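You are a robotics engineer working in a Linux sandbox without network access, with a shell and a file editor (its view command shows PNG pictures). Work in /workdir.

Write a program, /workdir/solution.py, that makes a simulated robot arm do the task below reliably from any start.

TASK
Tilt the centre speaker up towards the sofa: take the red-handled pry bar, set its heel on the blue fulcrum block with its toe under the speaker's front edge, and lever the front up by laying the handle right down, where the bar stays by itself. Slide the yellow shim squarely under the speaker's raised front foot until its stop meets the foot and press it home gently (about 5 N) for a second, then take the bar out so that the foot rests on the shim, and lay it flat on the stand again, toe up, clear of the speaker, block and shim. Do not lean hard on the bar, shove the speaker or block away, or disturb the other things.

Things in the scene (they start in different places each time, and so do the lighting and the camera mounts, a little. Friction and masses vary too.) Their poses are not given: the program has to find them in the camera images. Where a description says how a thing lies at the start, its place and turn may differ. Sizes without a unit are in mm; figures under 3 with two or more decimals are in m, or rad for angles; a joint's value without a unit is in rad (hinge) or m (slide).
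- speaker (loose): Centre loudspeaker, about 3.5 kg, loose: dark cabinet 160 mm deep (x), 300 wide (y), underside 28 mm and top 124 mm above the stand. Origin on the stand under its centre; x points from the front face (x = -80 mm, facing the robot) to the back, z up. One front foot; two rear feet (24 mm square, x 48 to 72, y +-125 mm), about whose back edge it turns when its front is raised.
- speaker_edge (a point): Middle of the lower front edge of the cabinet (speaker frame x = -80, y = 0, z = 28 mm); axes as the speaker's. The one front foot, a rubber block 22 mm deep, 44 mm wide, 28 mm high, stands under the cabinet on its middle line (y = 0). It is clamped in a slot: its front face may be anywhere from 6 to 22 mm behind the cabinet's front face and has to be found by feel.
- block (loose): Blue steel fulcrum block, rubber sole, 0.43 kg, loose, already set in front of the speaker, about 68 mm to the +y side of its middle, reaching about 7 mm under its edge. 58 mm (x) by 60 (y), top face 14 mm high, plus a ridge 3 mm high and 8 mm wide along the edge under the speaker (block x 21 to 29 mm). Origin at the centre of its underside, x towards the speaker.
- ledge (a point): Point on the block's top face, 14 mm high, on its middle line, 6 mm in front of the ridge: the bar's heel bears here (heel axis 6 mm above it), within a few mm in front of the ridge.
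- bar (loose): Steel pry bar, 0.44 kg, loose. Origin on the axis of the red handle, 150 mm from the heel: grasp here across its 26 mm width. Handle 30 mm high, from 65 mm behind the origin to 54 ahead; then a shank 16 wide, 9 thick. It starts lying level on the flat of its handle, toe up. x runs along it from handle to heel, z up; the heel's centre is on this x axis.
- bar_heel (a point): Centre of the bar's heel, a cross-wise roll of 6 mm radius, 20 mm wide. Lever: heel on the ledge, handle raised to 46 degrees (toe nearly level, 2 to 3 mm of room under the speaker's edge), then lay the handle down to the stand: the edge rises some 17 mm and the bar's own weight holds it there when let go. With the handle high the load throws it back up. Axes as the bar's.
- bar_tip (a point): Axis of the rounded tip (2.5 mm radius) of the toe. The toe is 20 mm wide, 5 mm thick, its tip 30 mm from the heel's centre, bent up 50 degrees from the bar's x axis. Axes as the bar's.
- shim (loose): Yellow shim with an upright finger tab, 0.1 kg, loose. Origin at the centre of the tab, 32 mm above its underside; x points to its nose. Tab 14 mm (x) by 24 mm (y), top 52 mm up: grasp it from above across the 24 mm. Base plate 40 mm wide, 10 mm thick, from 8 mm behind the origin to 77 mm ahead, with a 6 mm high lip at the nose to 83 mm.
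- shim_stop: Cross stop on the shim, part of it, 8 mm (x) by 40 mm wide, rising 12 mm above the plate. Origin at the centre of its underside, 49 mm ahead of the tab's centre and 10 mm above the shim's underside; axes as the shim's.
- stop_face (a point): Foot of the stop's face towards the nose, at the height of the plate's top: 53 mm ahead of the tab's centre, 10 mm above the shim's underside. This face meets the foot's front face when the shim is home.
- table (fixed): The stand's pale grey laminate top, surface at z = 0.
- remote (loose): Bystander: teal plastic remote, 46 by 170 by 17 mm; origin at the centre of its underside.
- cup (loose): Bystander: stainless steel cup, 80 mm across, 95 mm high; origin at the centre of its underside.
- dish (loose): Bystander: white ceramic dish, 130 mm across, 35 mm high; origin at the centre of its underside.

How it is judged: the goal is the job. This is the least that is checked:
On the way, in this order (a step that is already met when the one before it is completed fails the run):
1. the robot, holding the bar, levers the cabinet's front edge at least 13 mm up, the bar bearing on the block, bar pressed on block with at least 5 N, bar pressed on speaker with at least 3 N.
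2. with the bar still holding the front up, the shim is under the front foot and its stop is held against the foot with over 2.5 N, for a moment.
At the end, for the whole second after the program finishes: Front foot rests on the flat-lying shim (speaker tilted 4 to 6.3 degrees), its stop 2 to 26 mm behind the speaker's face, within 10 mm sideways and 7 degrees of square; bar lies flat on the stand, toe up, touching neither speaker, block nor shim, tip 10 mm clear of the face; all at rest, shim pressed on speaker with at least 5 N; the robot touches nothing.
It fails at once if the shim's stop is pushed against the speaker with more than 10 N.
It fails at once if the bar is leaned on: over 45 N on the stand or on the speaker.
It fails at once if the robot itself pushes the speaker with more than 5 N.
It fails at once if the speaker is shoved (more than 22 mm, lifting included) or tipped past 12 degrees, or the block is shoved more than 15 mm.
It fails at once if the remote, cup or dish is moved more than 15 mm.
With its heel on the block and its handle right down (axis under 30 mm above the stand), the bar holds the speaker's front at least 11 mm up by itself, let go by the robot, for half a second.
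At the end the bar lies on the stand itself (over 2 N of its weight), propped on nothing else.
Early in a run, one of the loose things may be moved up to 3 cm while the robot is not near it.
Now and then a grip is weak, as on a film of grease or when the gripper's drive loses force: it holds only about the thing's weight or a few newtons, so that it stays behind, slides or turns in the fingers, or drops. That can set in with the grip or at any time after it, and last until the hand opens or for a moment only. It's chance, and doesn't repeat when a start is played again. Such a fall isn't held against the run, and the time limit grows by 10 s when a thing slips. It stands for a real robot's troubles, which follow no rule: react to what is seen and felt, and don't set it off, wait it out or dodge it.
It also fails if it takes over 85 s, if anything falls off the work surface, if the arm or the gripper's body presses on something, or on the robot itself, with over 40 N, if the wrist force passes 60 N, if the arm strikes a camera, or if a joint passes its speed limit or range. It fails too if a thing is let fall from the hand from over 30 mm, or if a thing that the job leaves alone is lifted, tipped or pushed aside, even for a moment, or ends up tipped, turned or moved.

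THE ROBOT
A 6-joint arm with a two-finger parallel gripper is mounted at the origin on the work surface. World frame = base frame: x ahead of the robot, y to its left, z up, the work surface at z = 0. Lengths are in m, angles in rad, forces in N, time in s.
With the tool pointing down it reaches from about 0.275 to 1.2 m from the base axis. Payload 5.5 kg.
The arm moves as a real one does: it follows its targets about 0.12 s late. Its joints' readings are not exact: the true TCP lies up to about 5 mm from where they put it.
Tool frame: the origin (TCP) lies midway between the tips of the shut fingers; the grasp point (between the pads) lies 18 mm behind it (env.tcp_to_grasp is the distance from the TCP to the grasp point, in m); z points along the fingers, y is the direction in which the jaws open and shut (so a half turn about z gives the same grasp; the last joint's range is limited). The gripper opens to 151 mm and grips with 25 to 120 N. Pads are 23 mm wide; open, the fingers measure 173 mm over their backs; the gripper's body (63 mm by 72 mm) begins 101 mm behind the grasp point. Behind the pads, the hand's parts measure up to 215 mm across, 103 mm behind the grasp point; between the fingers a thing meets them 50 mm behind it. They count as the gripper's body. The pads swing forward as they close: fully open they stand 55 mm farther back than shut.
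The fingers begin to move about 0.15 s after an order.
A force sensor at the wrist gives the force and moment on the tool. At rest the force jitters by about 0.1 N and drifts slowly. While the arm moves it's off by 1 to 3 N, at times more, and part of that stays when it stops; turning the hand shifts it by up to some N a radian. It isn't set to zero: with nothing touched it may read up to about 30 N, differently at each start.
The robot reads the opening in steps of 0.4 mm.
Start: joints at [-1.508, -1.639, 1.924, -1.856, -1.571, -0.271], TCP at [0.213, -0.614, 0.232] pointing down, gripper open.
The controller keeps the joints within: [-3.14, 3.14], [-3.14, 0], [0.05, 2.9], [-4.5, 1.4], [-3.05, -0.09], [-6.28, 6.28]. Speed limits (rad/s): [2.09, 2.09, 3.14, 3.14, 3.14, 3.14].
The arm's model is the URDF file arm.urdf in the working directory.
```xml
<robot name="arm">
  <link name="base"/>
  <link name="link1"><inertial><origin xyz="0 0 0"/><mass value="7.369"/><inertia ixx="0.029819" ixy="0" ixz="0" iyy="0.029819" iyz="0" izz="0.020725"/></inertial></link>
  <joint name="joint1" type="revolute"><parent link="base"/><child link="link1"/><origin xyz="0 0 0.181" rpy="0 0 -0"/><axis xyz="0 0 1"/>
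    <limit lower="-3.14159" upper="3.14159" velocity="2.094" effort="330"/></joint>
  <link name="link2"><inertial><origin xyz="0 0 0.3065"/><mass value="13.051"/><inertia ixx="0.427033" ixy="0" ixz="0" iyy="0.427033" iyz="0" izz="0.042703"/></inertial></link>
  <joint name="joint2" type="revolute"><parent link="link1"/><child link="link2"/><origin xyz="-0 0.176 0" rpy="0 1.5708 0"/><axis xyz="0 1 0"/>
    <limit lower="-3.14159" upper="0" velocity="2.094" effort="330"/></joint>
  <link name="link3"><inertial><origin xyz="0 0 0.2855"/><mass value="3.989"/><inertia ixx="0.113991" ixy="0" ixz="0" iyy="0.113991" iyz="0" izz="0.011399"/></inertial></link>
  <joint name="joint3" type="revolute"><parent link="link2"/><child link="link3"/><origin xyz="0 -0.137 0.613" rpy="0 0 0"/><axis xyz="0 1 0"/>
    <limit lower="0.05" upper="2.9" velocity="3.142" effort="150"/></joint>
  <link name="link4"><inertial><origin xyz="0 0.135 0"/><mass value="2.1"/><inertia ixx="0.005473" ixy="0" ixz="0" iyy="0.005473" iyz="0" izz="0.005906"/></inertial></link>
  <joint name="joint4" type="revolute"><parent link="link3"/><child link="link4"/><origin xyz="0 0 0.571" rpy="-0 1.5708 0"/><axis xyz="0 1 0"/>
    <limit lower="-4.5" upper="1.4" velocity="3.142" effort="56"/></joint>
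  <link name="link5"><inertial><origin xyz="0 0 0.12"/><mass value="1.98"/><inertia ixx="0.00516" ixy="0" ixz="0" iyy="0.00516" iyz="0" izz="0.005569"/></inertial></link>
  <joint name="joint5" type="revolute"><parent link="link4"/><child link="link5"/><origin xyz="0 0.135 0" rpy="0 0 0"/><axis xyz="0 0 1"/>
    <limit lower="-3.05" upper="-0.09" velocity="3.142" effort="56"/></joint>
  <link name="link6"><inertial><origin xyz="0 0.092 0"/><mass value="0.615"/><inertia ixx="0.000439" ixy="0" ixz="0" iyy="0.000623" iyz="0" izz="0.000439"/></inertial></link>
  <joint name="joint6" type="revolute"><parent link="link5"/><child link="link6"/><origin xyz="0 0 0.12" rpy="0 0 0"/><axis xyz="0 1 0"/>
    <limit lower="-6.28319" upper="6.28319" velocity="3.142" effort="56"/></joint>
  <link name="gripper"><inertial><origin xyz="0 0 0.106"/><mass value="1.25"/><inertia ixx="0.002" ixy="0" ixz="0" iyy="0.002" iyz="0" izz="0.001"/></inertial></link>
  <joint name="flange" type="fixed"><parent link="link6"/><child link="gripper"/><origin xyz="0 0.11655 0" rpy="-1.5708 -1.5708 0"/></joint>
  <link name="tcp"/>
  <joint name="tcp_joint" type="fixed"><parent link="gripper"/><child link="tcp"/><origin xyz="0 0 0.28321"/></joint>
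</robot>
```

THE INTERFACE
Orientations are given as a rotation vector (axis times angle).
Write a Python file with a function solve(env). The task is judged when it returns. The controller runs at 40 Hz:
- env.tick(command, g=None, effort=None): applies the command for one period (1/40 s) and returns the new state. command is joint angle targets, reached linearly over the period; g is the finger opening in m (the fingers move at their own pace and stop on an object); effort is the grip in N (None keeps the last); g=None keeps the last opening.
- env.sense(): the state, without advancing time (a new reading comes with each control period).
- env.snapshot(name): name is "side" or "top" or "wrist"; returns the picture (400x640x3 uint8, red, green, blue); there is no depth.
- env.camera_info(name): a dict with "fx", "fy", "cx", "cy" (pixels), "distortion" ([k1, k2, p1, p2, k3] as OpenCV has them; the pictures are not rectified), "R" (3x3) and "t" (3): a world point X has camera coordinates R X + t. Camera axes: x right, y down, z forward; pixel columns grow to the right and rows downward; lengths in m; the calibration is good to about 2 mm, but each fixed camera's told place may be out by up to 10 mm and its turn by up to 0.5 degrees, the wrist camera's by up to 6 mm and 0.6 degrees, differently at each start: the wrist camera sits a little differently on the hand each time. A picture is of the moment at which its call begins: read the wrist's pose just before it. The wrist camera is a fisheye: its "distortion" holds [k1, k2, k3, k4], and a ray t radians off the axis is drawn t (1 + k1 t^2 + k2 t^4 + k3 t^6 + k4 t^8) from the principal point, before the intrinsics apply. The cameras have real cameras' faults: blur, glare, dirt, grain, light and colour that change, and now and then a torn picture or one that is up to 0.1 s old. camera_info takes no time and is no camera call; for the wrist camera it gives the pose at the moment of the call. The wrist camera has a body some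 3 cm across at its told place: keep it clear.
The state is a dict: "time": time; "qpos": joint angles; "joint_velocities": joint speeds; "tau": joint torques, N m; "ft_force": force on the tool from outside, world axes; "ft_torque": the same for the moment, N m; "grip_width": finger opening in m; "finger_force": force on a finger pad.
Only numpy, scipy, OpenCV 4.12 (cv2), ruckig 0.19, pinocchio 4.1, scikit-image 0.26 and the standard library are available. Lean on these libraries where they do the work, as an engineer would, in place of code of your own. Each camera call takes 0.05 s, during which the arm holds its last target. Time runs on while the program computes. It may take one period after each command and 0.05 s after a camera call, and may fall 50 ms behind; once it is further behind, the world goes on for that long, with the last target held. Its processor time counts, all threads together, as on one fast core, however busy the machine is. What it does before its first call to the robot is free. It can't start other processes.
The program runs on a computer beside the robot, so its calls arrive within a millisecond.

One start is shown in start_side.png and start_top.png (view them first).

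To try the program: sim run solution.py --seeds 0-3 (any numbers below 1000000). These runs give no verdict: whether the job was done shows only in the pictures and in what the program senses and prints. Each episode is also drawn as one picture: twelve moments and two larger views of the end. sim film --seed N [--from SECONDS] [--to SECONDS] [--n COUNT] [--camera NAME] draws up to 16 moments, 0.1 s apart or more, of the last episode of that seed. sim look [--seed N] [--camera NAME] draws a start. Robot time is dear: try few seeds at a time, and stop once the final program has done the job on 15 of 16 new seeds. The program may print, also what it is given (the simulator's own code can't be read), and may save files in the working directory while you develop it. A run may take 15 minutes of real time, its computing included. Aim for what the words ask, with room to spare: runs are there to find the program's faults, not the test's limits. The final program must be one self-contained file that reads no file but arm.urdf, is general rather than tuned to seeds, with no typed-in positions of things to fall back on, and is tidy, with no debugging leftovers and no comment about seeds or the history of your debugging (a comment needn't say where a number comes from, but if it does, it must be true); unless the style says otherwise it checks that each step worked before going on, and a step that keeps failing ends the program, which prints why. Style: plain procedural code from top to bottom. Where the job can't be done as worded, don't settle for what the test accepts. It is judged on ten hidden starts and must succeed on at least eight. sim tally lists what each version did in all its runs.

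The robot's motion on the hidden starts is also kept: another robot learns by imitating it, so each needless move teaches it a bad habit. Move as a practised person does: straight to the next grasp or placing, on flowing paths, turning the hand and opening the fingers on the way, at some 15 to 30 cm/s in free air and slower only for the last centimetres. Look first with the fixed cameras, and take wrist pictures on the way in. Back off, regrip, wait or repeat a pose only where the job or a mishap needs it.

View /workdir/start_side.png

View /workdir/start_top.png

```bash
cd /workdir; ls -la; sim --help; sim run --help; sim look --help; sim film --help; nproc; python3 -c "import matplotlib; print(1)"
```

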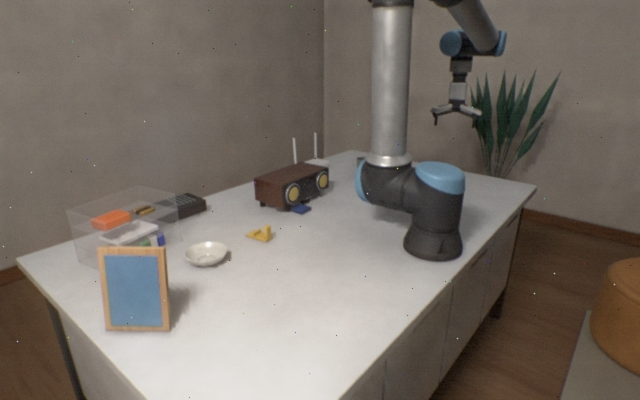

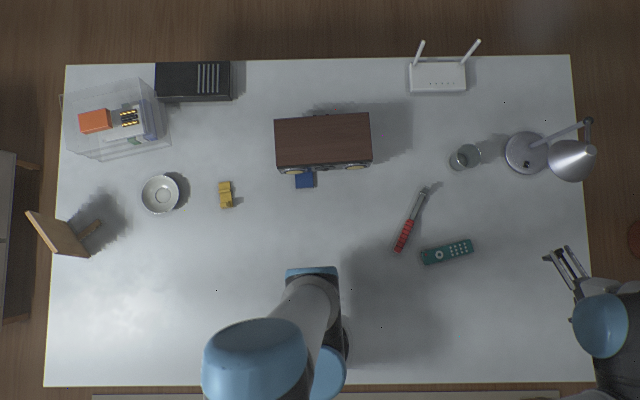

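```text
total 656
drwxr-xr-x  3 agent agent   4096 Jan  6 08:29 .
drwxr-xr-x 23 root  root    4096 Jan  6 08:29 ..
-rw-r--r--  1 agent agent   2863 Jan  1  1970 arm.urdf
drwxr-xr-x  2 agent agent   4096 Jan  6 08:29 pics
-rw-r--r--  1 agent agent 309609 Jan  1  1970 start_side.png
-rw-r--r--  1 agent agent 341535 Jan  1  1970 start_top.png
usage: sim [-h] {run,look,film,tally} ...

positional arguments:
  {run,look,film,tally}

options:
  -h, --help            show this help message and exit
usage: sim run [-h] [--seeds SEEDS] [--film] program

positional arguments:
  program

options:
  -h, --help     show this help message and exit
  --seeds SEEDS
  --film
usage: sim look [-h] [--seed SEED] [--camera CAMERA]

options:
  -h, --help       show this help message and exit
  --seed SEED
  --camera CAMERA
usage: sim film [-h] [--seed SEED] [--from START] [--to STOP] [--n N]
                [--camera CAMERA]

options:
  -h, --help       show this help message and exit
  --seed SEED
  --from START
  --to STOP
  --n N
  --camera CAMERA
4
Traceback (most recent call last):
  File "<string>", line 1, in <module>
    import matplotlib; print(1)
    ^^^^^^^^^^^^^^^^^
ModuleNotFoundError: No module named 'matplotlib'
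```

```bash
cd /workdir; for s in 1 2 3 4 5 6; do sim look --seed $s --camera top; done; sim look --seed 1 --camera wrist; sim look --seed 1 --camera side; ls pics; sim tally
```

```text
picture: /workdir/pics/look_1.png
picture: /workdir/pics/look_2.png
picture: /workdir/pics/look_3.png
picture: /workdir/pics/look_4.png
picture: /workdir/pics/look_5.png
picture: /workdir/pics/look_6.png
picture: /workdir/pics/look_7.png
picture: /workdir/pics/look_8.png
look_1.png
look_2.png
look_3.png
look_4.png
look_5.png
look_6.png
look_7.png
look_8.png
no runs yet
```

```bash
cd /workdir; cat > mont.py <<'E'
import sys,cv2,numpy as np
def mont(ims,cols,out):
    h=max(i.shape[0] for i in ims); w=max(i.shape[1] for i in ims)
    rows=(len(ims)+cols-1)//cols
    M=np.zeros((rows*h,cols*w,3),np.uint8)
    for k,i in enumerate(ims): M[k//cols*h:k//cols*h+i.shape[0],k%cols*w:k%cols*w+i.shape[1]]=i
    cv2.imwrite(out,M)
if __name__=='__main__':
    mont([cv2.imread(f) for f in sys.argv[3:]],int(sys.argv[2]),sys.argv[1])
E
python3 mont.py m.png 2 pics/look_[1-8].png; python3 -c "
import cv2;print(cv2.imread('pics/look_1.png').shape)"
```

View /workdir/m.png

```text
(400, 640, 3)
```

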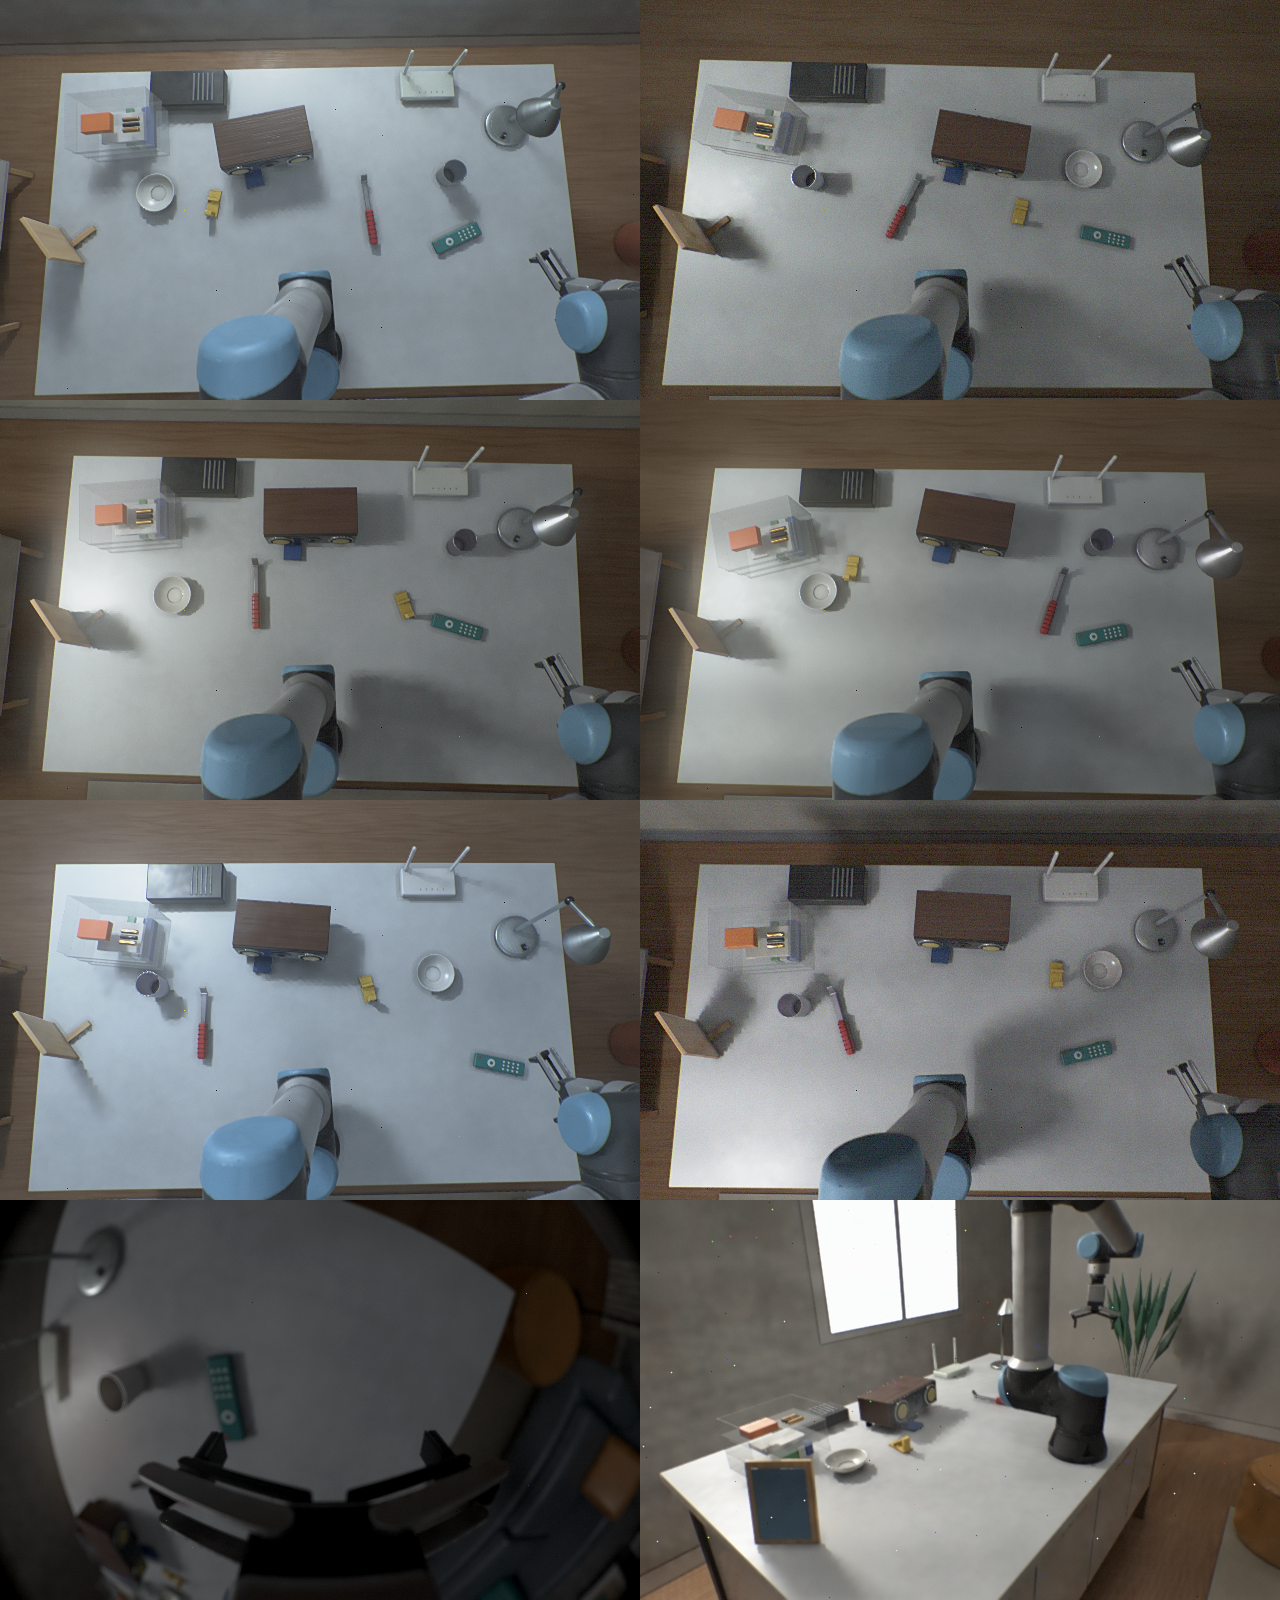

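```bash
cd /workdir; mkdir -p d; cat > probe.py <<'E'
import numpy as np, pickle, pinocchio as pin
np.set_printoptions(precision=4,suppress=True)
def solve(env):
    m=pin.buildModelFromUrdf('arm.urdf'); d=m.createData(); f=m.getFrameId('tcp')
    s=env.sense(); print(s, env.tcp_to_grasp,[a for a in dir(env) if a[0]!='_'])
    pin.framesForwardKinematics(m,d,np.array(s['qpos'])); T=d.oMf[f].homogeneous; print(T)
    o={}
    for n in ['top','side','wrist']:
        c=env.camera_info(n); print(n,c); R=np.array(c['R']);t=np.array(c['t']); print('pos',-R.T@t)
        o[n]=(c,env.snapshot(n))
    C=np.eye(4);C[:3,:3]=R.T;C[:3,3]=-R.T@t
    print(np.linalg.inv(T)@C)
    pickle.dump(o,open('d/probe.pkl','wb'))
E
sim run probe.py --seeds 1; ls d pics
```

```text
seed 1: ran (1.45 s)
  peaks (forces smoothed over 0.04 s; joint_speed as a share of its limit): {'wrist_N': 0.05, 'joint_speed': 0.0}
  printed:
    {'time': 0.0, 'qpos': array([-1.508 , -1.6387,  1.9242, -1.8563, -1.5708, -0.271 ]), 'joint_velocities': array([-0.0008,  0.0005, -0.0025,  0.0001,  0.0025,  0.0021]), 'tau': array([  0.0639, -40.6242, -47.062 ,  -4.571 ,   0.0367,   0.0541]), 'ft_force': array([ 0.6875, -4.8694, -2.1458]), 'ft_torque': array([0.0196, 0.0036, 0.0121]), 'finger_force': 0.0, 'grip_width': 0.150912} 0.018 ['IKError', 'camera_info', 'sense', 'snapshot', 'tcp_to_grasp', 'tick']
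    [[ 0.3276 -0.9448 -0.      0.213 ]
     [-0.9448 -0.3276  0.     -0.6141]
     [-0.     -0.     -1.      0.232 ]
     [ 0.      0.      0.      1.    ]]
    top {'fx': 366.35, 'fy': 366.46, 'cx': 321.98, 'cy': 193.03, 'distortion': array([-0.0326,  0.0369, -0.0002, -0.0002, -0.0128]), 'R': array([[-0.0199, -0.9998, -0.0063],
           [-0.9903,  0.0205, -0.1373],
           [ 0.1374,  0.0035, -0.9905]]), 't': array([-0.0169,  0.5012,  1.1869])}
    pos [ 0.3329 -0.0314  1.2444]
    side {'fx': 392.41, 'fy': 391.91, 'cx': 322.59, 'cy': 199.52, 'distortion': array([-0.0541,  0.0611, -0.001 , -0.0001, -0.0206]), 'R': array([[-0.7834, -0.6212, -0.0196],
           [-0.209 ,  0.2931, -0.933 ],
           [ 0.5853, -0.7267, -0.3595]]), 't': array([0.371 , 0.1615, 1.2802])}
    pos [-0.425   1.1135  0.6181]
    wrist {'fx': 265.145, 'fy': 265.475, 'cx': 315.96, 'cy': 198.75, 'distortion': array([-0.0184, -0.0012, -0.0013,  0.    ]), 'R': array([[-0.9447, -0.3279, -0.0004],
           [-0.3057,  0.8805,  0.3622],
           [-0.1184,  0.3423, -0.9321]]), 't': array([0.0093, 0.5344, 0.6958])}
    pos [ 0.2545 -0.7057  0.455 ]
    [[ 0.0003 -0.9321 -0.3622  0.1001]
     [ 1.      0.0004 -0.0003 -0.0093]
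     [ 0.0004 -0.3622  0.9321 -0.223 ]
     [ 0.      0.      0.      1.    ]]
1 run
d:
probe.pkl

pics:
look_1.png
look_2.png
look_3.png
look_4.png
look_5.png
look_6.png
look_7.png
look_8.png
```

```bash
cd /workdir; cat > t1.py <<'E'
import cv2,numpy as np
from mont import mont
ims=[]
for k in range(1,7):
    im=cv2.imread(f'pics/look_{k}.png')
    ims.append(cv2.resize(im[80:280,140:500],None,fx=2.4,fy=2.4,interpolation=cv2.INTER_CUBIC))
    hsv=cv2.cvtColor(cv2.GaussianBlur(im,(0,0),1),cv2.COLOR_BGR2HSV)
    n,l,st,c=cv2.connectedComponentsWithStats(((hsv[...,1]>90)).astype(np.uint8))
    for i in range(1,n):
        if st[i,4]>60 and 70<c[i,0]<520 and 80<c[i,1]<280: print(k,c[i].round(),st[i,4],np.median(im[l==i],0)[::-1],np.median(hsv[l==i],0))
mont(ims,2,'m.png')
E
python3 t1.py
```

View /workdir/m.png

```text
1 [ 97. 123.] 549 [179. 117.  83.] [ 11. 135. 178.]
1 [254. 178.] 218 [48. 59. 82.] [110. 102.  82.]
1 [213. 203.] 247 [162. 147.  85.] [ 24. 118. 160.]
1 [371. 227.] 191 [127.  65.  67.] [178. 115. 120.]
1 [447. 242.] 222 [ 59. 101. 105.] [ 93. 109. 106.]
1 [318. 273.] 78 [ 85.  117.5 140. ] [103.  96. 137.]
2 [ 91. 119.] 569 [184. 127.  94.] [ 11. 120. 184.]
2 [314. 174.] 248 [42. 56. 84.] [109. 122.  84.]
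2 [380. 211.] 286 [121. 105.  57.] [ 23. 133. 118.]
2 [256. 221.] 221 [112.  53.  53.] [  2. 124. 110.]
2 [ 73. 229.] 91 [66. 52. 40.] [ 16. 105.  64.]
2 [448. 233.] 90 [45.  76.5 77. ] [ 90. 101.  77.]
3 [501. 104.] 26782 [66. 52. 40.] [ 15. 100.  66.]
3 [109. 114.] 443 [200. 143. 116.] [ 10. 105. 199.]
3 [292. 151.] 224 [50. 65. 94.] [110.  114.5  93. ]
3 [404. 205.] 297 [124. 109.  59.] [ 23. 132. 121.]
3 [256. 211.] 148 [128.5  75.5  69. ] [  3.  107.5 122. ]
3 [440. 222.] 105 [48. 81. 81.] [ 90. 103.  81.]
3 [455. 226.] 72 [45. 77. 77.] [ 90. 103.  78.]
4 [104. 137.] 428 [192. 137. 113.] [  9. 104. 192.]
4 [302. 154.] 224 [52. 67. 94.] [109. 111.  94.]
4 [212. 168.] 247 [161. 142.  82.] [ 23. 120. 158.]
4 [408. 217.] 238 [100.   46.5  46. ] [  1. 132.  96.]
4 [460. 235.] 73 [43. 76. 76.] [ 90. 106.  77.]
4 [444. 239.] 108 [46. 80. 79.] [ 89. 104.  80.]
5 [ 84. 128.] 112 [214. 156. 136.] [  8.  93. 213.]
5 [100. 133.] 79 [213. 155. 135.] [  8.  93. 212.]
5 [263. 163.] 230 [51. 63. 85.] [110. 100.  85.]
5 [367. 188.] 236 [142. 132.  78.] [ 25. 113. 141.]
5 [201. 241.] 179 [145.  77.  80.] [178. 109. 137.]
5 [488. 262.] 275 [ 53.  95. 103.] [ 94. 116. 104.]
5 [302. 272.] 227 [ 90. 124. 149.] [103.  99. 145.]
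6 [324. 155.] 38063 [61. 48. 37.] [ 13. 107.  60.]
6 [101. 138.] 615 [170. 107.  70.] [ 11. 147. 169.]
6 [300. 154.] 221 [47. 60. 86.] [110. 113.  87.]
6 [416. 174.] 296 [129. 110.  59.] [ 22. 135. 127.]
6 [206. 237.] 234 [130.5  61.   62. ] [177.5 126.  129. ]
6 [445. 253.] 67 [45. 76. 76.] [ 91. 102.  77.]
6 [430. 257.] 81 [47. 76. 76.] [92. 98. 77.]
```

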